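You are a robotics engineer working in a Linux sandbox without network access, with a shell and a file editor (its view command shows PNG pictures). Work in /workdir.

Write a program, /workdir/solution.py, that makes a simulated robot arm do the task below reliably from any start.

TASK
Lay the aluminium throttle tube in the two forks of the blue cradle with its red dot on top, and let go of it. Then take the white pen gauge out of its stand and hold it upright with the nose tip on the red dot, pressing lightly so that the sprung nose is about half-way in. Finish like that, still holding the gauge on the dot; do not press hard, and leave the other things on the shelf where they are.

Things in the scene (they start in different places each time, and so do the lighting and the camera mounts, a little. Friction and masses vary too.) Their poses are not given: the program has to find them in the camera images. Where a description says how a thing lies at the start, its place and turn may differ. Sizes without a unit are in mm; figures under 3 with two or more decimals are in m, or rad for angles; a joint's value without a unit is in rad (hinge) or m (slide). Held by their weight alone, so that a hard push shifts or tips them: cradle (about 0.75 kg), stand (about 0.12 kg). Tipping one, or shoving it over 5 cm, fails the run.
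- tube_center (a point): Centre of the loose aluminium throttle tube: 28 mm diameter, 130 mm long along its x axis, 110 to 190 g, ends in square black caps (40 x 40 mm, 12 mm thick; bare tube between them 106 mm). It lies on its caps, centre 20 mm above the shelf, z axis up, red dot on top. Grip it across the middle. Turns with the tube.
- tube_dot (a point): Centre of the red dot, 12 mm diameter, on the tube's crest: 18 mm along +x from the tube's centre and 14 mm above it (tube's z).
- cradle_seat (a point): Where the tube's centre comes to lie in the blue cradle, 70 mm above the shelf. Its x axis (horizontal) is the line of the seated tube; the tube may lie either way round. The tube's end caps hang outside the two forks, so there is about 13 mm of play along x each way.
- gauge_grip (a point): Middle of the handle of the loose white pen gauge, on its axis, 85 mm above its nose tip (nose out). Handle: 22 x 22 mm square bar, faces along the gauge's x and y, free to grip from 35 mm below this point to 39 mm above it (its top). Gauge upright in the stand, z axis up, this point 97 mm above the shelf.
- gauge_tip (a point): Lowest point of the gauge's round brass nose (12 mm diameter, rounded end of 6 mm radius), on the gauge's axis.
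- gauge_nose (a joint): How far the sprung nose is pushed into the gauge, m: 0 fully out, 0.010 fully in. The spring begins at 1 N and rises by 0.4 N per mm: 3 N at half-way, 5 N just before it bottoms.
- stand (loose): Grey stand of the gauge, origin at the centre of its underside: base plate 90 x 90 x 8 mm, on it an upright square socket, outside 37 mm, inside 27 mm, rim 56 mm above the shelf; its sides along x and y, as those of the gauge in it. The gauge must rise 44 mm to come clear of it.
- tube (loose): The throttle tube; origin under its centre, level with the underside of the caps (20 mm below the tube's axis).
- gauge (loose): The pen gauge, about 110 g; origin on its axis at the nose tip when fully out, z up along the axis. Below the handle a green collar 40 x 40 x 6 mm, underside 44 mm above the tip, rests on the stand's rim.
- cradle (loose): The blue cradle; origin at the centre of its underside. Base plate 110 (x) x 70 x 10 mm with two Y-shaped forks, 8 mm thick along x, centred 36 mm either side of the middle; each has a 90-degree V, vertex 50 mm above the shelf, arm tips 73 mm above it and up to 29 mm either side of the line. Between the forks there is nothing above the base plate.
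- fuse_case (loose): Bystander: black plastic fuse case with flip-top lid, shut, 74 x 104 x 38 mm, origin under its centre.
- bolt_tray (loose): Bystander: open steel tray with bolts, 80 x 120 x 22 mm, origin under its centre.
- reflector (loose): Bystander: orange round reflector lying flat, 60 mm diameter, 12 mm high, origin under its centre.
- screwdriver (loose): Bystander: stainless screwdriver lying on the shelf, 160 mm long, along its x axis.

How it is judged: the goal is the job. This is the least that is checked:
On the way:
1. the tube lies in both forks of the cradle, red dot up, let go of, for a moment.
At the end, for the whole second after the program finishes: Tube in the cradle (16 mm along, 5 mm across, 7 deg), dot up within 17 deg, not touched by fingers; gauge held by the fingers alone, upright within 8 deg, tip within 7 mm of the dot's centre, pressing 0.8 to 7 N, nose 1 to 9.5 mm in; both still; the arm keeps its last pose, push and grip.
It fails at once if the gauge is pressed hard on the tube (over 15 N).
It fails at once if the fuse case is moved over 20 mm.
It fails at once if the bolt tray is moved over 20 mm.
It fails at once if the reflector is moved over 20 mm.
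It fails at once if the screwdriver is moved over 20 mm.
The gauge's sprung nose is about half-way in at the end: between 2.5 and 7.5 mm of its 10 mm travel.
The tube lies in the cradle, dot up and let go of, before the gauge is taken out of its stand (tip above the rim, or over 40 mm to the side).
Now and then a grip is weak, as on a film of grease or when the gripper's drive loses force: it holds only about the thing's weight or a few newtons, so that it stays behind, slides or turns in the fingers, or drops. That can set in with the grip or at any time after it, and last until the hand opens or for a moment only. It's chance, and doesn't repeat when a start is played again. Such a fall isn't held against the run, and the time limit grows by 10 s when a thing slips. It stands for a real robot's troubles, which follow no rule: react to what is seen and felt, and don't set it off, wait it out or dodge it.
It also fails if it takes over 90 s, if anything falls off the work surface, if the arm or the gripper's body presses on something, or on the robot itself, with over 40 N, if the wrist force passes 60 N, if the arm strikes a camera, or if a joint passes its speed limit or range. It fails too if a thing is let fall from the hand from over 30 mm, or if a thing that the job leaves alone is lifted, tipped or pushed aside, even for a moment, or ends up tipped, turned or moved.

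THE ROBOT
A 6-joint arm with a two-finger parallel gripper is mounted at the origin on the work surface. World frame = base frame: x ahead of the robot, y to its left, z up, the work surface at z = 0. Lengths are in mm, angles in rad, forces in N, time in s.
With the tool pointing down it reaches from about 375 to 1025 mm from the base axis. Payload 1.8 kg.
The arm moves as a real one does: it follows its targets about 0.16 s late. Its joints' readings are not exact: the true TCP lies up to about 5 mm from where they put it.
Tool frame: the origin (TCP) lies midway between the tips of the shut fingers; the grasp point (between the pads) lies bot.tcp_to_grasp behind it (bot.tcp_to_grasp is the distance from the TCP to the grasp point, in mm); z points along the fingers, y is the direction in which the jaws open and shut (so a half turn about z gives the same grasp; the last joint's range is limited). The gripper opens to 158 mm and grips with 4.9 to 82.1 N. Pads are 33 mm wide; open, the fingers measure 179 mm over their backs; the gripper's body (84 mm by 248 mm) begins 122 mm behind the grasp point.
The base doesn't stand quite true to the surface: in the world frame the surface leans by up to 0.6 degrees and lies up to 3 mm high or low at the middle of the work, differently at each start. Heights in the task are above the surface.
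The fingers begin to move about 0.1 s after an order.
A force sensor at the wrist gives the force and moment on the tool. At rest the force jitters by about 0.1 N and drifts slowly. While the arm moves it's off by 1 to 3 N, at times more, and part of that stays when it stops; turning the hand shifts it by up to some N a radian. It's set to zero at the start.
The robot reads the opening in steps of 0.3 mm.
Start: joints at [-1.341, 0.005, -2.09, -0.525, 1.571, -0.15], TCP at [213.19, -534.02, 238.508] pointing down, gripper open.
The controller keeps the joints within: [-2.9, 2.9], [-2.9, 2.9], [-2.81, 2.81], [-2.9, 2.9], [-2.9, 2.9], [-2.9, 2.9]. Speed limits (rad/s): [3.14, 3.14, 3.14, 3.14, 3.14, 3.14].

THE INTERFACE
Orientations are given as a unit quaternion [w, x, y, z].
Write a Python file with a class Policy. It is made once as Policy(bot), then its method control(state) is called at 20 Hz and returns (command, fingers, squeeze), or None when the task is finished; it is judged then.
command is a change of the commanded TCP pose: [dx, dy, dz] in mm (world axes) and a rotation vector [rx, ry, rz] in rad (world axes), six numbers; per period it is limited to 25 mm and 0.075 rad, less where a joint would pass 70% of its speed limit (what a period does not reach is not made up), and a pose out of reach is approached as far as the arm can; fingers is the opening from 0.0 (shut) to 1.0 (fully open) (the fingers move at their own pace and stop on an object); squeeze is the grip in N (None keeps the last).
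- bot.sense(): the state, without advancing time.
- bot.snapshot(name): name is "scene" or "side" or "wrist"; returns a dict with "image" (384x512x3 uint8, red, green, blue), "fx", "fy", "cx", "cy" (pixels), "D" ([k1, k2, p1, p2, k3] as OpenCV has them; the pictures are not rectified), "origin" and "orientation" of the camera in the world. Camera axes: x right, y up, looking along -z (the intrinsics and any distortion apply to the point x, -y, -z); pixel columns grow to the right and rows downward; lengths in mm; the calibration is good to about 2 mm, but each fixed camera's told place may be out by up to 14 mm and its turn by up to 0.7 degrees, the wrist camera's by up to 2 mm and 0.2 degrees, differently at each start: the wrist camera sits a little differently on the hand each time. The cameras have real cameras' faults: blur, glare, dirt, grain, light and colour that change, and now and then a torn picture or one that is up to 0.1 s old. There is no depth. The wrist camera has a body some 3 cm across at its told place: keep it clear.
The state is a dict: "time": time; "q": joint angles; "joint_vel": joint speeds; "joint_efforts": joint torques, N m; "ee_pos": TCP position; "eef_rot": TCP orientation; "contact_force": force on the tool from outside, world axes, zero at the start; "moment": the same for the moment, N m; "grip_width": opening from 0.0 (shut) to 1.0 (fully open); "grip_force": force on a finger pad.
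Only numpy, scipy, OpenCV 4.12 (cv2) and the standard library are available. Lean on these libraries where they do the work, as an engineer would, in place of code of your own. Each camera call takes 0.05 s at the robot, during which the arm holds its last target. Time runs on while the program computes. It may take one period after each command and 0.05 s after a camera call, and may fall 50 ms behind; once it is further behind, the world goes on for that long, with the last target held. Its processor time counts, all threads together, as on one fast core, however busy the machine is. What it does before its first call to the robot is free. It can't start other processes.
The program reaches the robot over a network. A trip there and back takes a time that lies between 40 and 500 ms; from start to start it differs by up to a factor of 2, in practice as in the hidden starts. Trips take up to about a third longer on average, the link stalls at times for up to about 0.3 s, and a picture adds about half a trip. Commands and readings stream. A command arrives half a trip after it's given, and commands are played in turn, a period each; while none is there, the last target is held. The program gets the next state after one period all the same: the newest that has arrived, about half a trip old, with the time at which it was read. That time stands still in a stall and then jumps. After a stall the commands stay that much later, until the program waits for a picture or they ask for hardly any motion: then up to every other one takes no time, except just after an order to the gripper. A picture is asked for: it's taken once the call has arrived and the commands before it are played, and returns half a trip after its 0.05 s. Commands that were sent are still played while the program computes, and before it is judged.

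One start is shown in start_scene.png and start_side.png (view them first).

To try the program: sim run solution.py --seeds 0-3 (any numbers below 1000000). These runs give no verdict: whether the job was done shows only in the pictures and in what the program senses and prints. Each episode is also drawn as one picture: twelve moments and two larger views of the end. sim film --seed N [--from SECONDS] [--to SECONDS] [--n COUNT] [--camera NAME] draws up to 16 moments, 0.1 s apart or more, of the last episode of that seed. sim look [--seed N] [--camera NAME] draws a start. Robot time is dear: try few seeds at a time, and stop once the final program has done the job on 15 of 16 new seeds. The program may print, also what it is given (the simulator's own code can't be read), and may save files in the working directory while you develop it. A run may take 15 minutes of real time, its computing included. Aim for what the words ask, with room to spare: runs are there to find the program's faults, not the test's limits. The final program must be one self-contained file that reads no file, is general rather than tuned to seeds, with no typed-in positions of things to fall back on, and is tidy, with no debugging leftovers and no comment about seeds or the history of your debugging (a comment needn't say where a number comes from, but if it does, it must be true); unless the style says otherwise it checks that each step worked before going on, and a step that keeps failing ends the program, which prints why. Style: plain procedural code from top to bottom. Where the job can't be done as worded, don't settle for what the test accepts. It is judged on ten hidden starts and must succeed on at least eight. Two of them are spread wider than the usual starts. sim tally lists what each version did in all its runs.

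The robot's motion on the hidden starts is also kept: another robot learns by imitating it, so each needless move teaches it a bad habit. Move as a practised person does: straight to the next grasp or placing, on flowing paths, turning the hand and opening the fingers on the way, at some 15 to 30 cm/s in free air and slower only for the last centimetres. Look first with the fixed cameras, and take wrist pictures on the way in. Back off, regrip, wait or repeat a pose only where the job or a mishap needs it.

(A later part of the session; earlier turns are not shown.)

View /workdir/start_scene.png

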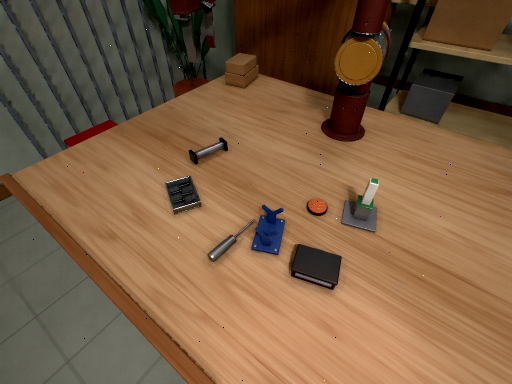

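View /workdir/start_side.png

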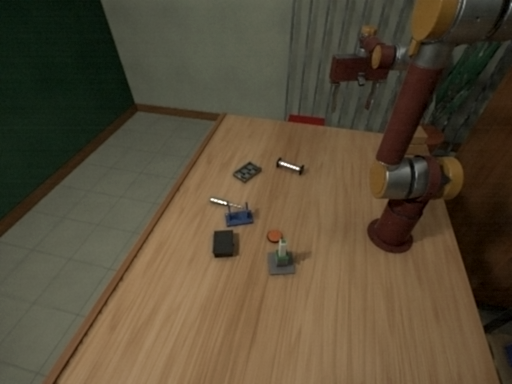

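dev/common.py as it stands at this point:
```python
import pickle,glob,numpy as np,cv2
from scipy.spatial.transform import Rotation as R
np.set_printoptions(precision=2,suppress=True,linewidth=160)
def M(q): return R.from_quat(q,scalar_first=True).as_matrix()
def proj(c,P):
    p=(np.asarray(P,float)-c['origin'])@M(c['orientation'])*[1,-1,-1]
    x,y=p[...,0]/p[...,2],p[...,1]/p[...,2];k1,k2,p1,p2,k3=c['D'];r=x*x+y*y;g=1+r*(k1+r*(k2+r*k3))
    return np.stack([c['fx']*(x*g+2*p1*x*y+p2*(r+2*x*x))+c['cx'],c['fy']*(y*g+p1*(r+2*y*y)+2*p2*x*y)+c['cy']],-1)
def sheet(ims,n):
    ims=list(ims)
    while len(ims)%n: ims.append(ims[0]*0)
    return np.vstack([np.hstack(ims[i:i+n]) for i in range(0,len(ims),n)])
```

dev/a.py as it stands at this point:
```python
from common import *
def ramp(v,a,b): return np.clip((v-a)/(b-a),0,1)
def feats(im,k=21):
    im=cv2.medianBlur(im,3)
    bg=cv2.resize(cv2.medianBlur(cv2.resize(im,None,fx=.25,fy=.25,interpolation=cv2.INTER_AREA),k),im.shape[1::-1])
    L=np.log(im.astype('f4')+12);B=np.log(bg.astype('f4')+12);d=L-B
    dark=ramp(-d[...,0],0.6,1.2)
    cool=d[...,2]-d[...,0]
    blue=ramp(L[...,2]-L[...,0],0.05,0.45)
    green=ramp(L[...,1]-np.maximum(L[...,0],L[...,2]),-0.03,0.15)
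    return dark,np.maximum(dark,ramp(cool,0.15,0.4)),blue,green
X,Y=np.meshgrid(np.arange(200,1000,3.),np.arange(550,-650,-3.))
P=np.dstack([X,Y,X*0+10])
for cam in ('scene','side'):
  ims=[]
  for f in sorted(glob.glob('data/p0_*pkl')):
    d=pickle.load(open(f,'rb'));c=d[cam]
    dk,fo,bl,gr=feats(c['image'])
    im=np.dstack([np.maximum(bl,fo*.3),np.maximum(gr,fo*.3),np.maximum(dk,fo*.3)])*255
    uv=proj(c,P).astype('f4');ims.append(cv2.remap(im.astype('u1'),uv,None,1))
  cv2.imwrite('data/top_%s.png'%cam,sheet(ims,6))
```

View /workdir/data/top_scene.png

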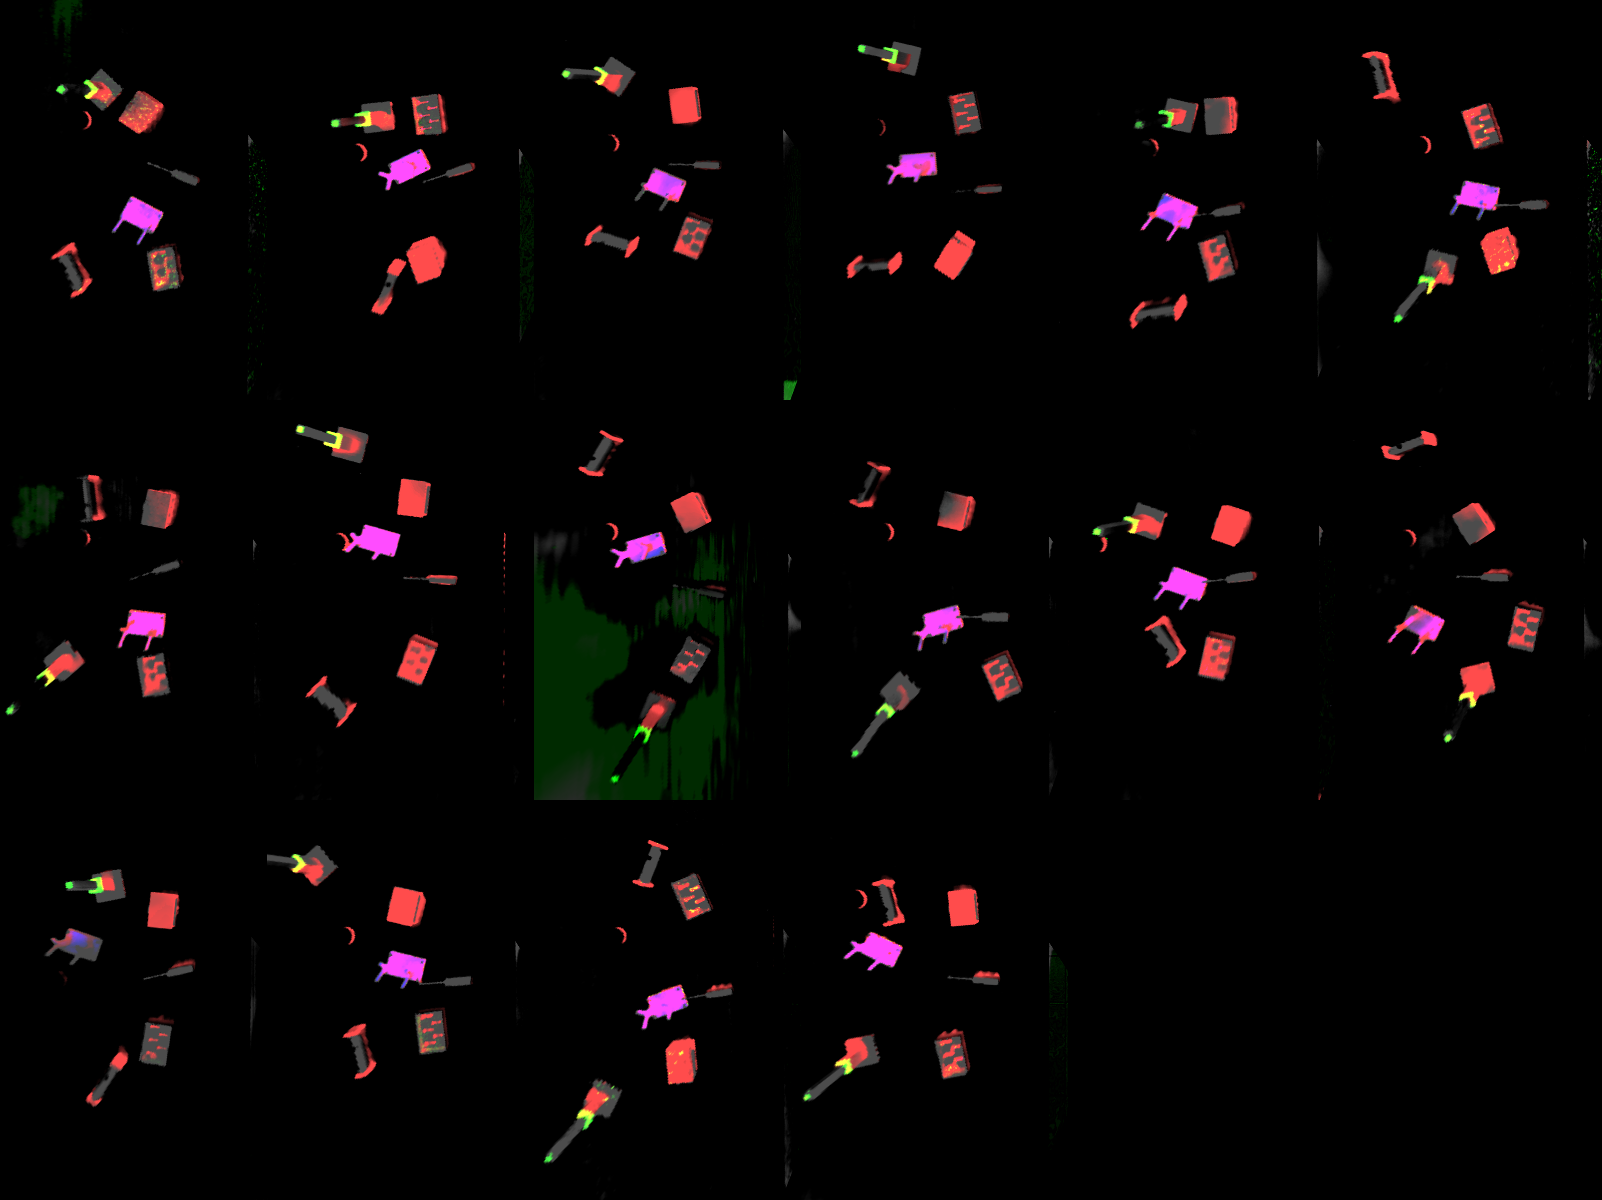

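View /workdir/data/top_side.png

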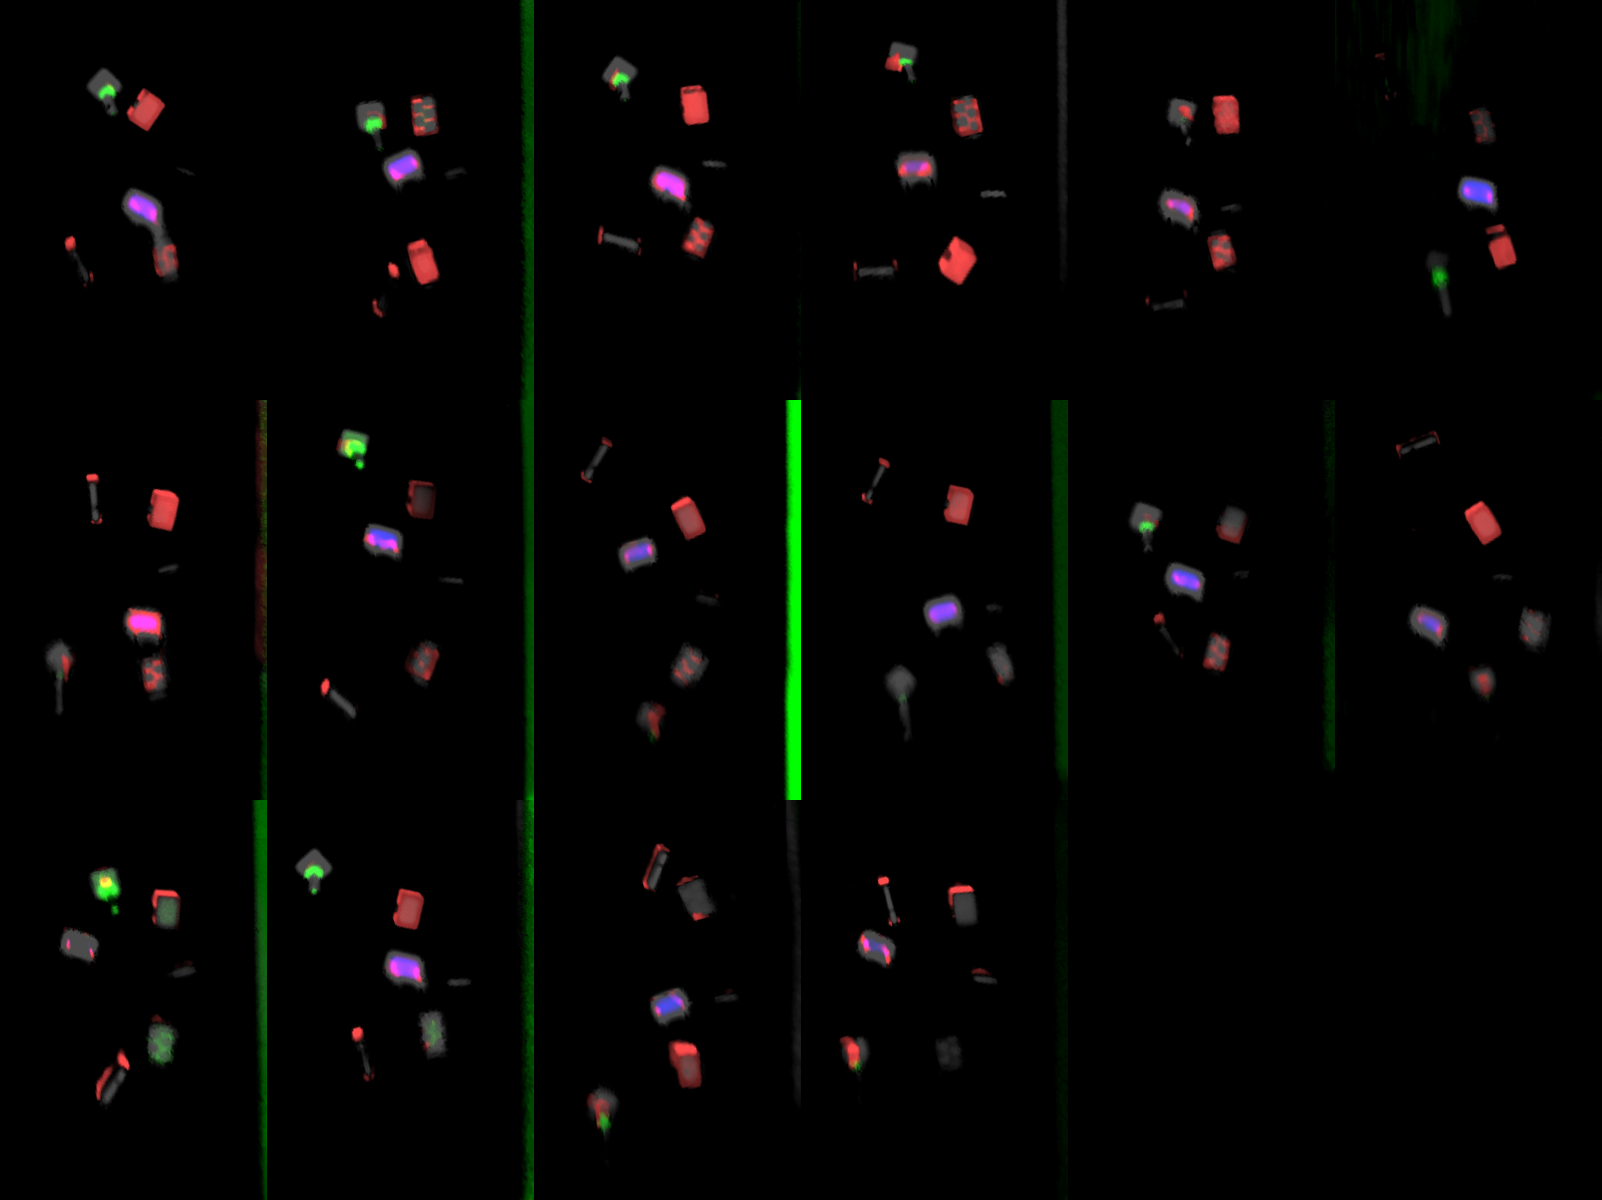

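```bash
cd /workdir; cat > dev/vis.py <<'E'
import itertools
import cv2
import numpy as np
from scipy.spatial.transform import Rotation

UP = np.array([0.0, 0.0, 1.0])
def matrix(quat):
    return Rotation.from_quat(quat, scalar_first=True).as_matrix()
def turn(vector):
    return Rotation.from_rotvec(vector).as_matrix()
def ramp(v, a, b):
    return np.clip((v - a) / (b - a), 0, 1)

def box(centre, size, roll=0.0):
    corners = np.array(list(itertools.product((-0.5, 0.5), repeat=3))) * size
    return corners @ turn([roll, 0, 0]).T + centre

ANG = np.linspace(0, 2 * np.pi, 24, endpoint=False)
BLACK, METAL, BLUE, GREEN, GREY, WHITE = [1, .7, 0, 0], [.2, .8, 0, 0], [.8, 1, 1, 0], [.6, 1, 0, 1.5], [.6, 1, 0, 0], [0, .6, 0, 0]
TUBE = [(box([x, 0, 0], [12, 40, 40]), BLACK) for x in (-59, 59)] + [(np.array([[x, 14*np.cos(a), 14*np.sin(a)] for x in (-53, 53) for a in ANG]), METAL)]
CRADLE = [(box([0, 0, 5], [110, 70, 10]), BLUE)]
for x in (-36, 36):
    CRADLE += [(box([x, 0, 28], [8, 16, 36]), BLUE)] + [(box([x, s*11.6, 56.1], [8, 40.5, 8], s*np.pi/4), BLUE) for s in (-1, 1)]
GAUGE = [(box([0, 0, 4], [90, 90, 8]), GREY), (box([0, 0, 32], [37, 37, 48]), GREY), (box([0, 0, 59], [40, 40, 6]), GREEN), (box([0, 0, 99], [22, 22, 74]), WHITE), (box([0, 0, 136], [16, 16, 1]), GREEN)]

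def prepare(shot):
    shot['R'] = matrix(shot['orientation'])
    shot['K'] = np.array([[shot['fx'], 0, shot['cx']], [0, shot['fy'], shot['cy']], [0, 0, 1]])
    im = cv2.medianBlur(shot['image'], 3)
    small = cv2.resize(im, None, fx=.25, fy=.25, interpolation=cv2.INTER_AREA)
    bg = cv2.resize(cv2.medianBlur(small, 21), im.shape[1::-1])
    r, g, b = cv2.split(np.log((im + np.float32(12)) / (bg + np.float32(12))))
    shot['cues'] = cv2.merge([ramp(-r, .25, 1.2), ramp(b - r, .08, .35), ramp(b - g, .4, .8), 1.5*ramp(g - (r + b) / 2, .1, .45)])
    return shot

def project(c, P):
    p = (P - c['origin']) @ c['R'] * [1, -1, -1]
    x, y = p[..., 0] / p[..., 2], p[..., 1] / p[..., 2]
    k1, k2, p1, p2, k3 = c['D']
    r = x * x + y * y
    g = 1 + r * (k1 + r * (k2 + r * k3))
    return np.stack([c['fx'] * (x * g + 2 * p1 * x * y + p2 * (r + 2 * x * x)) + c['cx'], c['fy'] * (y * g + p1 * (r + 2 * y * y) + 2 * p2 * x * y) + c['cy']], -1)

def backproject(c, uv, z):
    x, y = cv2.undistortPoints(np.array([[uv]], float), c['K'], c['D']).ravel()
    ray = c['R'] @ [x, -y, -1]
    return c['origin'] + ray * (z - c['origin'][2]) / ray[2]

def match(c, model, pos, yaws, reach):
    centre = project(c, pos)
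    scale = c['fx'] / np.linalg.norm(pos - c['origin'])
    pad = int(reach * scale); margin = 12 * scale
    best = (-1, pos, 0)
    for yaw in yaws:
        Rm = turn(UP * yaw)
        parts = sorted(((v @ Rm.T + pos, col) for v, col in model), key=lambda p: -np.linalg.norm(p[0].mean(0) - c['origin']))
        uvs = [project(c, v) for v, _ in parts]
        al = np.vstack(uvs)
        lo = np.floor(al.min(0) - margin); size = (np.ceil(al.max(0) + margin) - lo).astype(int)
        t = np.zeros((size[1], size[0], 4), 'f4')
        for uv, (_, col) in zip(uvs, parts):
            cv2.fillConvexPoly(t, cv2.convexHull(((uv - lo) * 16).astype('i4')), col, shift=4)
        t = cv2.blur(t, (3, 3))
        win = cv2.warpAffine(c['cues'], np.array([[1, 0, pad - lo[0]], [0, 1, pad - lo[1]]]), tuple(size + 2 * pad), flags=cv2.INTER_NEAREST)
        _, s, _, at = cv2.minMaxLoc(cv2.matchTemplate(win, t, cv2.TM_CCOEFF_NORMED))
        if s > best[0]:
            best = (s, backproject(c, centre + at - pad, pos[2]), yaw)
    return best

def candidates(shots):
    X, Y = np.meshgrid(np.arange(150, 950, 8.), np.arange(-650, 650, 8.))
    P = np.dstack([X, Y, X * 0 + 15])
    tot = 0
    for c in shots:
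        uv = project(c, P).astype('f4')
        tot = tot + cv2.remap(c['cues'][..., :2].max(2), uv, None, cv2.INTER_LINEAR)
    tot = cv2.GaussianBlur(tot * (np.hypot(X, Y) > 300), None, 3.5)
    pk = (tot == cv2.dilate(tot, np.ones((9, 9)))) & (tot > .1)
    return P[pk][np.argsort(-tot[pk])[:12]]
E
cat > dev/a.py <<'E'
from common import *
from vis import *
import time
cv2.setNumThreads(1)
ims=[]
for f in sorted(glob.glob('data/p0_*pkl')):
    d=pickle.load(open(f,'rb'));t=time.process_time()
    sh=[prepare(d[n]) for n in('scene','side')]
    C=candidates(sh);im=sh[0]['image'][:,:,::-1].copy();out=''
    for p in C: cv2.circle(im,project(sh[0],p).astype(int),2,(0,255,255),-1)
    for name,m,z,ys in(('tube',TUBE,20,np.arange(12)*np.pi/12),('cr',CRADLE,0,np.arange(8)*np.pi/8),('g',GAUGE,0,np.arange(4)*np.pi/8)):
        r=[[match(c,m,np.r_[p[:2],z],ys,50) for c in sh] for p in C]
        r.sort(key=lambda a:-a[0][0]-a[1][0]);a=r[0]
        b=[b for b in r if np.linalg.norm(b[0][1]-a[0][1])>70][0]
        out+=' | %s %.2f %.2f (%.2f %.2f) d%2.0f y%4.0f'%(name,a[0][0],a[1][0],b[0][0],b[1][0],np.linalg.norm(a[0][1]-a[1][1]),np.degrees(a[0][2]-a[1][2]))
        for v,_ in m: cv2.polylines(im,[cv2.convexHull(project(sh[0],v@turn(UP*a[0][2]).T+a[0][1]).astype('i4'))],True,(0,255,0))
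    print(len(C),'%.2f'%(time.process_time()-t),out);ims.append(im[80:330,80:480])
cv2.imwrite('data/o.png',sheet(ims,4))
E
python3 dev/a.py
```

View /workdir/data/o.png

```text
6 1.46  | tube 0.68 0.68 (0.38 0.57) d24 y   0 | cr 0.90 0.74 (0.61 0.61) d21 y   0 | g 0.85 0.69 (0.67 0.64) d13 y   0
7 1.49  | tube 0.63 0.62 (0.50 0.43) d14 y   0 | cr 0.91 0.79 (0.49 0.63) d17 y   0 | g 0.83 0.73 (0.55 0.62) d16 y   0
8 1.75  | tube 0.75 0.72 (0.37 0.55) d 5 y   0 | cr 0.88 0.77 (0.65 0.62) d16 y   0 | g 0.77 0.79 (0.68 0.69) d20 y   0
6 1.46  | tube 0.67 0.67 (0.42 0.47) d30 y   0 | cr 0.92 0.76 (0.58 0.62) d 6 y   0 | g 0.83 0.77 (0.52 0.69) d 1 y   0
7 1.63  | tube 0.74 0.61 (0.44 0.45) d25 y  15 | cr 0.90 0.73 (0.69 0.57) d20 y   0 | g 0.63 0.75 (0.63 0.63) d14 y   0
8 1.67  | tube 0.64 0.62 (0.36 0.69) d 4 y   0 | cr 0.87 0.75 (0.67 0.61) d13 y 158 | g 0.84 0.65 (0.54 0.63) d13 y  22
8 1.71  | tube 0.50 0.70 (0.39 0.52) d 7 y   0 | cr 0.86 0.67 (0.64 0.62) d 6 y   0 | g 0.79 0.72 (0.65 0.72) d13 y -22
9 35.38  | tube 0.78 0.69 (0.44 0.45) d19 y   0 | cr 0.90 0.79 (0.69 0.60) d16 y   0 | g 0.90 0.79 (0.68 0.66) d19 y   0
9 1.84  | tube 0.80 0.78 (0.39 0.54) d22 y   0 | cr 0.84 0.73 (0.64 0.61) d30 y   0 | g 0.54 0.72 (0.51 0.73) d38 y -68
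9 2.01  | tube 0.62 0.71 (0.43 0.53) d20 y   0 | cr 0.86 0.75 (0.63 0.62) d28 y   0 | g 0.84 0.75 (0.67 0.67) d26 y -22
8 1.98  | tube 0.68 0.65 (0.38 0.54) d10 y   0 | cr 0.90 0.78 (0.68 0.62) d15 y   0 | g 0.83 0.78 (0.67 0.69) d 4 y   0
10 2.20  | tube 0.74 0.62 (0.44 0.51) d17 y -15 | cr 0.88 0.75 (0.63 0.61) d22 y   0 | g 0.77 0.70 (0.61 0.72) d20 y -45
6 1.39  | tube 0.81 0.62 (0.52 0.48) d 7 y   0 | cr 0.82 0.61 (0.69 0.61) d 6 y   0 | g 0.84 0.72 (0.67 0.64) d 7 y   0
8 1.72  | tube 0.76 0.69 (0.38 0.45) d 2 y   0 | cr 0.89 0.81 (0.64 0.62) d 3 y   0 | g 0.86 0.81 (0.64 0.71) d 9 y   0
8 1.72  | tube 0.74 0.61 (0.40 0.49) d10 y   0 | cr 0.91 0.70 (0.60 0.55) d11 y   0 | g 0.80 0.74 (0.59 0.62) d25 y  68
7 1.41  | tube 0.70 0.69 (0.50 0.45) d16 y   0 | cr 0.89 0.69 (0.69 0.49) d16 y   0 | g 0.81 0.66 (0.64 0.63) d18 y -68
```

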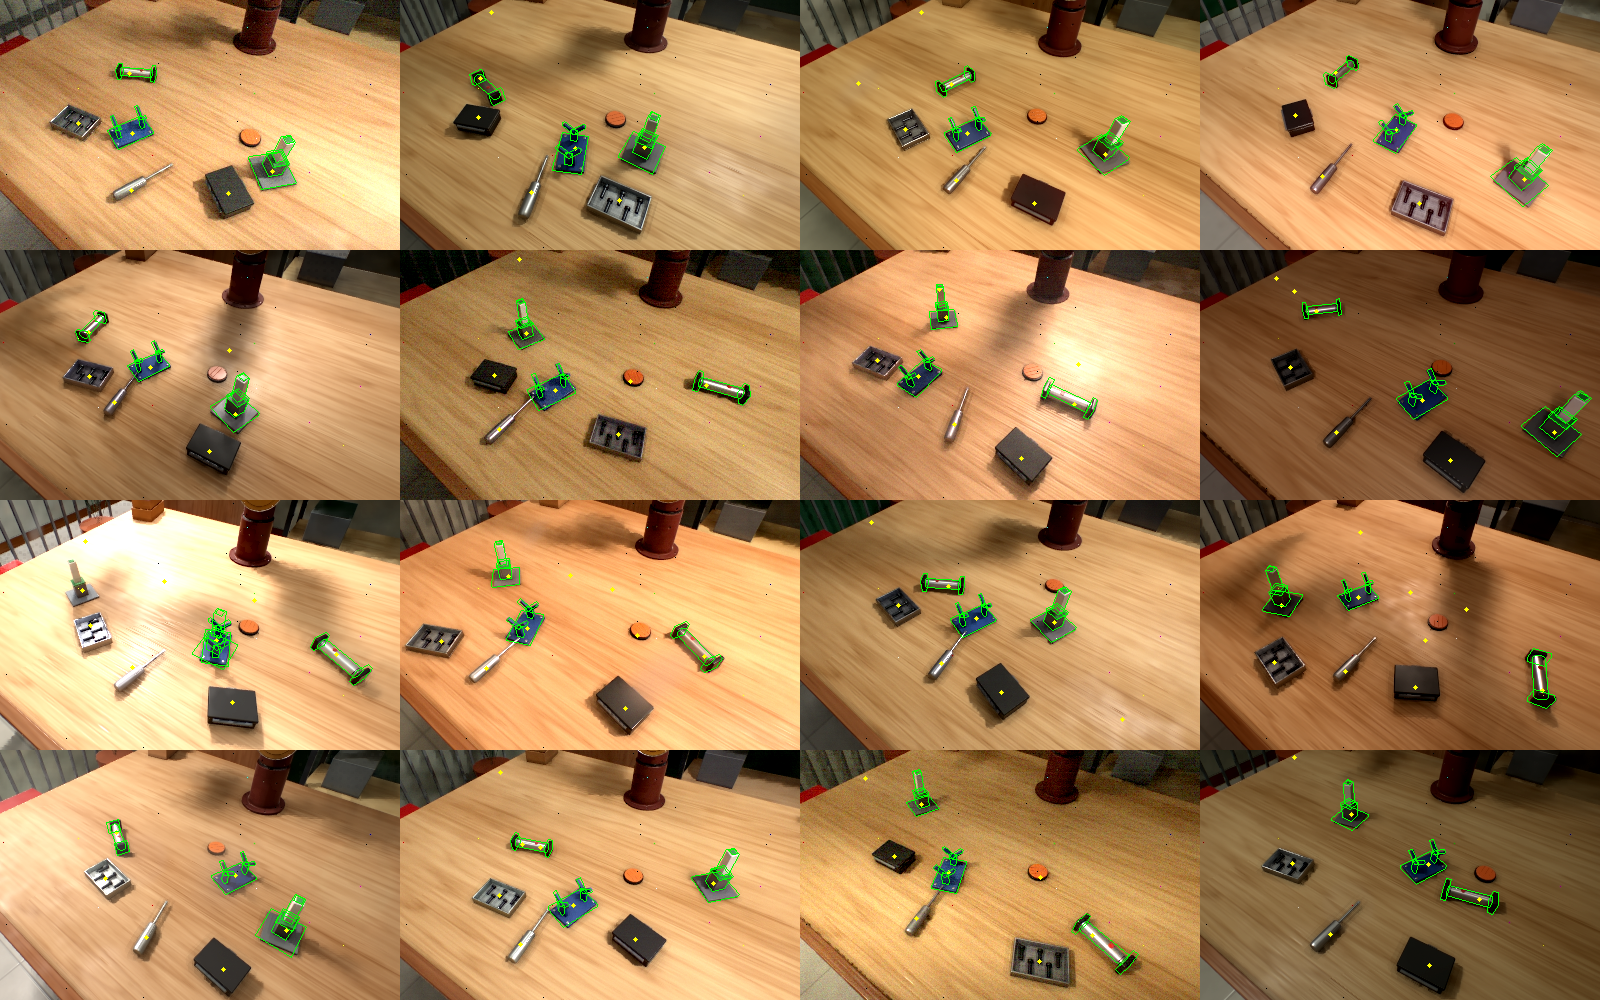

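```bash
cd /workdir; cat > dev/probe1_tail.py <<'E'

import pickle, os
def down(yaw): return turn(UP*yaw) @ np.diag([1.,-1,-1])
def job(bot, L):
    sh=[prepare(bot.snapshot(n)) for n in ('scene','side')]
    C=[p for p in candidates(sh) if p[0]<800 and abs(p[1])<500]; found={}
    for name,m,z,ys in(('cr',CRADLE,0,np.arange(8)*np.pi/8),('tube',TUBE,20,np.arange(12)*np.pi/12),('g',GAUGE,0,np.arange(4)*np.pi/8)):
        r=[match(sh[0],m,np.r_[p[:2],z],ys,50) for p in C if all(np.linalg.norm(p[:2]-f[0][:2])>70 for f in found.values())]
        a=max(r,key=lambda a:a[0]); found[name]=a[1:]
    L['found']=found; print(found)
    st=yield np.zeros(6),1.0,None
    pos=st['ee_pos'].copy(); Rc=matrix(st['eef_rot']); L['cmd']=[]
    def move(p,Rn,f,v=250,T=None):
        nonlocal pos,Rc
        rv=Rotation.from_matrix(Rn@Rc.T).as_rotvec(); T=T or max(np.linalg.norm(p-pos)/v*1.5,np.linalg.norm(rv)*1.5,.5); n=int(T*20)
        s=np.linspace(0,1,n+1); s=s*s*(3-2*s); p0=pos.copy()
        for a,b in zip(s,s[1:]):
            q=p0+(p-p0)*b; q[:2]*=max(1,400/np.hypot(*q[:2])); d=q-pos; pos=q; L['cmd'].append((len(L['st']),pos.copy()))
            yield np.r_[d,rv*(b-a)],f,None
        Rc=Rn
    def wait(n,f):
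        for _ in range(n):
            L['cmd'].append((len(L['st']),pos.copy())); yield np.zeros(6),f,None
    def pic(n):
        s=bot.snapshot('wrist'); s['st']=bot.sense(); s['tag']=n; s['Rc']=Rc; L['pics'].append(s)
    wrap=lambda a,m:(a+m/2)%m-m/2
    p,y=found['tube']; R=down(wrap(y,np.pi))
    yield from move(np.r_[p[:2],200],R,.3); yield from move(np.r_[p[:2],100],R,.3); pic('tube'); yield from wait(10,.3); pic('tube')
    yield from move(np.r_[p[:2],160],R,.18)
    p,y=found['cr']; R=down(wrap(y,np.pi))
    yield from move(np.r_[p[0],p[1]+60,160],R,.18); yield from wait(4,.18); pic('cr')
    yield from move(np.r_[p[:2],130],R,.18); yield from wait(20,.18)
    yield from move(np.r_[p[:2],110],R,.18,T=3); yield from wait(20,.18);pic('cr')
    yield from move(np.r_[p[:2],180],R,.3)
    p,y=found['g']; R=down(wrap(y,np.pi/2))
    yield from move(np.r_[p[:2],175],R,.3); yield from wait(4,.3); pic('g'); yield from wait(10,.3)
class Policy:
    def __init__(s,bot):
        s.L={'st':[],'pics':[]}; s.g=job(bot,s.L); s.first=True
    def control(s,st):
        s.L['st'].append(st)
        try:
            r=s.g.send(None if s.first else st); s.first=False; return r
        except StopIteration:
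            pickle.dump(s.L,open('/workdir/data/p1_%d.pkl'%os.getpid(),'wb'))
E
cat dev/vis.py dev/probe1_tail.py > dev/probe1.py; sim run dev/probe1.py --seeds 0-3
cat > dev/b.py <<'E'
from common import *
ims=[]
for f in sorted(glob.glob('data/p1_*pkl')):
    L=pickle.load(open(f,'rb'))
    ims+=[p['image'][:,:,::-1] for p in L['pics'][1:]]
    for p in L['pics']:
        print(p['tag'],M(p['st']['eef_rot']).T@(p['origin']-p['st']['ee_pos']), np.degrees(R.from_matrix(M(p['st']['eef_rot'])@p['Rc'].T).as_rotvec()))
cv2.imwrite('data/o.png',sheet(ims,4))
for i,c in L['cmd'][::4]:
    s=L['st'][min(i,len(L['st'])-1)];print('%.2f'%s['time'],c,s['ee_pos']-c,s['contact_force'],'%.1f'%(s['grip_width']*158),s['q'][[0,5]])
E
python3 dev/b.py; python3 -c "import matplotlib"
```

View /workdir/data/o.png

```text
seed 0: ran (20.32 s, 0.11 s of it while the program computed)
  peaks (forces smoothed over 0.04 s; joint_speed as a share of its limit): {'wrist_N': 3.32, 'joint_speed': 0.25}
  printed:
    {'cr': (array([622.60968187, -96.3147072 ,   0.        ]), np.float64(2.748893571891069)), 'tube': (array([ 423.45848562, -246.57814687,   20.        ]), np.float64(2.0943951023931953)), 'g': (array([ 4.98849911e+02,  2.81567452e+02, -1.13686838e-13]), np.float64(0.7853981633974483))}
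seed 1: ran (21.52 s, 0.12 s of it while the program computed)
  peaks (forces smoothed over 0.04 s; joint_speed as a share of its limit): {'wrist_N': 3.24, 'joint_speed': 0.32}
  printed:
    {'cr': (array([624.63012527,  48.80157881,   0.        ]), np.float64(0.39269908169872414)), 'tube': (array([ 569.23966779, -295.53102226,   20.        ]), np.float64(1.3089969389957472)), 'g': (array([525.18421109, 198.23486224,   0.        ]), np.float64(0.0))}
seed 2: ran (19.65 s, 0.1 s of it while the program computed)
  peaks (forces smoothed over 0.04 s; joint_speed as a share of its limit): {'wrist_N': 4.08, 'joint_speed': 0.26}
  printed:
    {'cr': (array([592.32902   ,  -6.27050155,   0.        ]), np.float64(2.748893571891069)), 'tube': (array([ 446.44817072, -165.66437664,   20.        ]), np.float64(2.8797932657906435)), 'g': (array([438.13386501, 320.93385529,   0.        ]), np.float64(1.1780972450961724))}
seed 3: ran (19.54 s, 0.11 s of it while the program computed)
  peaks (forces smoothed over 0.04 s; joint_speed as a share of its limit): {'wrist_N': 2.78, 'joint_speed': 0.25}
  printed:
    {'cr': (array([546.60092724,  53.55738348,   0.        ]), np.float64(0.0)), 'tube': (array([ 434.53454049, -232.94880246,   20.        ]), np.float64(0.0)), 'g': (array([503.34613822, 375.39119193,   0.        ]), np.float64(1.1780972450961724))}
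seed 0 drawn, picture: /workdir/pics/film_20_0.png
seed 1 drawn, picture: /workdir/pics/film_20_1.png
seed 2 drawn, picture: /workdir/pics/film_20_2.png
seed 3 drawn, picture: /workdir/pics/film_20_3.png
4 run
tube [  78.19   -6.05 -244.13] [ 0.81 -0.4   0.  ]
tube [  78.24   -6.65 -228.06] [ 0.84 -0.4   0.  ]
cr [  77.78   -6.95 -228.76] [ 0.24 -0.9  -0.01]
cr [  78.23   -6.63 -228.07] [ 0.24 -0.9  -0.02]
g [  78.94   -6.63 -227.84] [-0.16 -0.84  0.02]
tube [  78.57   -6.56 -243.77] [-0.8  -0.24 -0.03]
tube [  78.37   -6.46 -228.16] [-0.88 -0.33  0.02]
cr [  78.     -6.4  -227.76] [-0.52 -0.79 -0.04]
cr [  78.23   -6.64 -228.07] [-0.49 -0.81 -0.03]
g [  78.08   -6.17 -228.4 ] [-0.8  -0.47 -0.02]
tube [  78.65   -6.34 -243.64] [ 0.1  -0.14 -0.03]
tube [  78.03   -6.24 -228.12] [-0.06 -0.38  0.03]
cr [  77.88   -6.27 -228.08] [-0.07 -0.37 -0.03]
cr [  78.24   -6.63 -228.07] [-0.06 -0.38 -0.04]
g [  78.59   -5.52 -229.02] [-0.19 -0.35  0.02]
tube [  79.05   -6.46 -244.44] [-0.52 -1.23 -0.02]
tube [  78.2    -6.27 -228.28] [-0.49 -1.15  0.02]
cr [  77.92   -6.26 -228.07] [-0.66 -1.06 -0.02]
cr [  78.23   -6.63 -228.07] [-0.65 -1.06 -0.03]
g [  78.4    -6.16 -227.97] [-0.67 -1.04 -0.03]
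0.93 [ 211.78 -526.2   228.7 ] [-0.17 -0.74  0.47] [-0.31 -0.12 -0.97] 158.0 [-1.34 -0.15]
1.14 [ 217.84 -516.89  227.96] [ -6.26 -10.03   1.17] [-0.33 -0.27 -0.57] 158.0 [-1.34 -0.15]
1.34 [ 230.88 -496.86  226.37] [-19.3  -29.98   2.71] [-0.2  -0.1  -1.11] 141.7 [-1.34 -0.15]
1.48 [ 249.52 -468.21  224.08] [-34.98 -58.27   9.17] [ 0.3  -0.39 -1.52] 101.0 [-1.34 -0.16]
1.75 [ 272.42 -433.03  221.28] [-44.09 -75.68  14.32] [-0.98 -1.23 -1.59] 48.3 [-1.3  -0.18]
1.93 [ 298.21 -393.42  218.13] [-53.98 -92.36  16.48] [-1.51 -0.11 -1.54] 47.4 [-1.26 -0.2 ]
2.13 [ 325.52 -351.45  214.79] [ -59.34 -101.37   17.54] [-0.37  0.4  -1.56] 47.4 [-1.21 -0.22]
2.34 [ 353.01 -309.22  211.43] [ -60.87 -103.83   17.97] [-0.27  0.24 -1.39] 47.4 [-1.13 -0.25]
2.55 [ 379.31 -268.81  208.21] [ -59.16 -101.22   17.96] [-0.91  0.18 -0.85] 47.4 [-1.04 -0.27]
2.75 [ 403.06 -232.33  205.31] [-55.48 -95.5   17.65] [-0.29  1.27 -2.  ] 47.4 [-0.94 -0.28]
2.95 [ 422.89 -201.85  202.88] [-48.73 -84.99  16.9 ] [-0.2   0.4  -1.24] 47.4 [-0.84 -0.29]
3.15 [ 437.46 -179.48  201.1 ] [-38.98 -69.61  16.13] [ 0.22  0.4  -1.09] 47.4 [-0.75 -0.29]
3.35 [ 445.39 -167.29  200.13] [-25.4  -49.86  17.16] [ 0.52  0.15 -0.63] 47.4 [-0.66 -0.29]
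3.54 [ 446.45 -165.66  192.59] [-12.13 -26.45  21.18] [ 0.7   1.49 -0.88] 47.4 [-0.6  -0.29]
3.76 [ 446.45 -165.66  150.  ] [-2.45 -9.98 59.26] [-0.4   1.22 -1.17] 47.4 [-0.56 -0.29]
3.92 [ 446.45 -165.66  107.41] [  2.48  -7.88 101.37] [-1.02  1.63 -0.87] 47.4 [-0.55 -0.29]
4.65 [ 446.45 -165.66  100.  ] [ 4.15 -8.94 12.04] [-0.07  0.57 -0.87] 47.4 [-0.55 -0.29]
4.73 [ 446.45 -165.66  100.  ] [ 3.42 -8.55 11.44] [ 0.17  0.69 -0.98] 47.4 [-0.55 -0.29]
5.05 [ 446.45 -165.66  100.  ] [ 2.06 -7.78 10.35] [-0.21  0.74 -1.31] 47.4 [-0.55 -0.29]
5.68 [ 446.45 -165.66  121.12] [  1.89  -7.15 -11.33] [-0.29  0.57 -1.14] 47.4 [-0.55 -0.29]
5.89 [ 446.45 -165.66  153.76] [  1.86  -7.08 -43.98] [ 0.07  0.54 -1.34] 42.6 [-0.55 -0.29]
6.06 [ 448.19 -163.04  160.  ] [ -4.47  -7.13 -40.18] [-1.02  0.78 -2.45] 28.8 [-0.55 -0.29]
6.28 [ 460.73 -144.19  160.  ] [-13.84 -27.65  -3.33] [-0.24  0.64 -0.32] 28.5 [-0.55 -0.29]
6.48 [ 482.19 -111.9   160.  ] [-33.83 -57.06   6.11] [-0.36  1.   -1.35] 28.5 [-0.54 -0.28]
6.67 [508.83 -71.84 160.  ] [-50.05 -85.19  10.79] [-0.64 -0.27 -0.98] 28.5 [-0.51 -0.24]
6.87 [536.88 -29.66 160.  ] [ -60.75 -100.08   10.62] [ 0.21  0.89 -0.67] 28.5 [-0.44 -0.16]
7.08 [562.58   8.99 160.  ] [ -61.98 -100.71   10.07] [-0.18  0.37 -1.64] 28.5 [-0.35 -0.04]
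7.23 [582.17  38.45 160.  ] [-59.81 -97.29   9.93] [-0.49  0.47 -0.93] 28.5 [-0.27  0.05]
7.47 [591.88  53.06 160.  ] [-35.96 -63.27  10.56] [ 0.15  0.33 -1.02] 28.5 [-0.17  0.19]
7.69 [592.33  53.73 160.  ] [-13.05 -28.73  10.46] [ 0.02  0.99 -1.76] 28.5 [-0.1   0.27]
8.36 [592.33  40.77 153.52] [ 1.6   5.19 16.3 ] [-0.35  0.66 -1.26] 28.5 [-0.06  0.33]
8.56 [592.33   6.69 136.48] [ 1.66 39.27 33.28] [-0.25  0.57 -1.18] 28.5 [-0.06  0.33]
8.76 [592.33  -6.27 130.  ] [ 3.52 42.15 35.14] [ 0.63  0.92 -0.68] 28.5 [-0.08  0.31]
8.94 [592.33  -6.27 130.  ] [ 1.74 11.7  18.57] [-0.54 -0.14 -2.16] 28.5 [-0.13  0.26]
9.17 [592.33  -6.27 130.  ] [ 1.47 -6.98  9.78] [-0.18 -0.12 -1.67] 28.5 [-0.16  0.23]
9.38 [592.33  -6.27 130.  ] [ 1.87 -7.34 10.  ] [-0.27  0.77 -1.31] 28.5 [-0.16  0.23]
9.57 [592.33  -6.27 130.  ] [ 1.79 -7.32  9.92] [-0.28  0.6  -1.19] 28.5 [-0.16  0.23]
9.77 [592.33  -6.27 129.98] [ 1.72 -7.33  9.88] [-0.23  0.62 -1.18] 28.5 [-0.16  0.23]
9.97 [592.33  -6.27 129.61] [ 1.7  -7.32 10.24] [-0.24  0.47 -1.27] 28.5 [-0.16  0.23]
10.12 [592.33  -6.27 128.78] [ 1.7  -7.32 11.06] [-0.26  0.52 -1.37] 28.5 [-0.16  0.23]
10.33 [592.33  -6.27 127.59] [ 1.76 -7.32 12.28] [-0.33  0.6  -1.35] 28.5 [-0.16  0.23]
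10.57 [592.33  -6.27 126.09] [ 1.65 -7.15 12.66] [-0.33  0.58 -1.44] 28.5 [-0.16  0.23]
10.77 [592.33  -6.27 124.36] [ 1.7  -7.19 13.35] [-0.06  0.57 -1.28] 28.5 [-0.16  0.23]
10.91 [592.33  -6.27 122.48] [ 1.7  -7.18 14.28] [-0.13  0.35 -1.29] 28.5 [-0.16  0.23]
11.15 [592.33  -6.27 120.5 ] [ 1.7  -7.61 14.32] [-0.16  0.81 -1.32] 28.5 [-0.16  0.23]
11.31 [592.33  -6.27 118.5 ] [ 1.7  -7.61 14.88] [-0.25  0.58 -0.9 ] 28.5 [-0.16  0.23]
11.57 [592.33  -6.27 116.56] [ 1.69 -7.64 14.24] [-0.15  0.55 -1.4 ] 28.5 [-0.17  0.23]
11.72 [592.33  -6.27 114.75] [ 1.72 -7.65 14.73] [ 0.    0.56 -1.08] 28.5 [-0.17  0.23]
11.97 [592.33  -6.27 113.12] [ 1.7  -7.63 13.8 ] [ 0.07  0.69 -0.91] 28.5 [-0.17  0.23]
12.17 [592.33  -6.27 111.77] [ 1.7  -7.64 13.37] [-0.06  0.86 -1.54] 28.5 [-0.17  0.23]
12.36 [592.33  -6.27 110.75] [ 1.7  -7.64 12.77] [ 0.01  0.72 -1.16] 28.5 [-0.17  0.23]
12.53 [592.33  -6.27 110.14] [ 1.7  -7.63 12.08] [-0.09  0.45 -1.36] 28.5 [-0.17  0.23]
12.76 [592.33  -6.27 110.  ] [ 1.7  -7.63 10.9 ] [-0.21  0.42 -1.1 ] 28.5 [-0.17  0.23]
12.94 [592.33  -6.27 110.  ] [ 1.69 -7.63 10.18] [-0.32  0.42 -1.09] 28.5 [-0.17  0.23]
13.17 [592.33  -6.27 110.  ] [ 1.68 -7.63  9.79] [-0.2   0.47 -1.12] 28.5 [-0.17  0.23]
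13.35 [592.33  -6.27 110.  ] [ 1.71 -7.63  9.8 ] [-0.3   0.43 -1.29] 28.5 [-0.17  0.23]
13.57 [592.33  -6.27 110.  ] [ 1.71 -7.64  9.8 ] [-0.34  0.44 -1.19] 28.5 [-0.17  0.23]
14.26 [592.33  -6.27 111.96] [ 1.69 -7.75  7.85] [-0.16  0.6  -1.27] 28.5 [-0.17  0.23]
14.43 [592.33  -6.27 145.  ] [  1.69  -7.75 -25.19] [-0.24  0.65 -1.32] 28.5 [-0.17  0.23]
14.66 [592.33  -6.27 178.04] [  1.1   -7.72 -58.05] [ 1.    1.08 -1.64] 41.2 [-0.17  0.23]
14.87 [590.18  -1.71 179.93] [  0.74 -11.98 -34.39] [ 0.27  0.19 -1.6 ] 47.4 [-0.17  0.23]
15.05 [581.4   16.92 179.65] [ 12.08 -30.83  -0.75] [-0.2   0.62  0.5 ] 47.4 [-0.16  0.23]
15.25 [567.22  47.01 179.19] [ 23.82 -58.13   7.19] [-0.88  0.65 -2.39] 47.4 [-0.16  0.23]
15.46 [549.13  85.4  178.6 ] [ 37.89 -80.82  12.08] [-0.11  0.18 -0.75] 47.4 [-0.14  0.26]
15.66 [528.62 128.93 177.93] [ 43.1  -96.06  10.84] [ 0.41  0.49 -1.12] 47.4 [-0.09  0.3 ]
15.85 [507.18 174.43 177.24] [  47.14 -106.44   10.55] [-0.2   0.7  -0.76] 47.4 [-0.03  0.36]
16.04 [486.29 218.74 176.56] [  49.68 -112.04   10.74] [ 0.19  0.06 -1.07] 47.4 [0.04 0.44]
16.23 [467.46 258.71 175.95] [  48.35 -109.3    10.86] [ 0.57 -0.05 -1.05] 47.4 [0.13 0.52]
16.44 [452.16 291.17 175.45] [ 41.61 -95.17  10.78] [-0.03  0.81 -1.46] 47.4 [0.22 0.61]
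16.65 [441.89 312.97 175.12] [ 31.29 -73.87  10.74] [ 0.18  0.59 -1.36] 47.4 [0.31 0.7 ]
16.79 [438.13 320.93 175.  ] [ 21.71 -57.26  10.82] [-0.67  0.46 -1.55] 47.4 [0.37 0.76]
16.98 [438.13 320.93 175.  ] [  7.99 -30.77   9.77] [-0.56  0.8  -2.21] 47.4 [0.42 0.81]
17.73 [438.13 320.93 175.  ] [ 1.76 -7.71  9.71] [-0.18  0.53 -1.5 ] 47.4 [0.47 0.86]
17.89 [438.13 320.93 175.  ] [ 1.75 -7.6   9.74] [-0.21  0.64 -1.54] 47.4 [0.47 0.86]
Traceback (most recent call last):
  File "<string>", line 1, in <module>
    import matplotlib
ModuleNotFoundError: No module named 'matplotlib'
```

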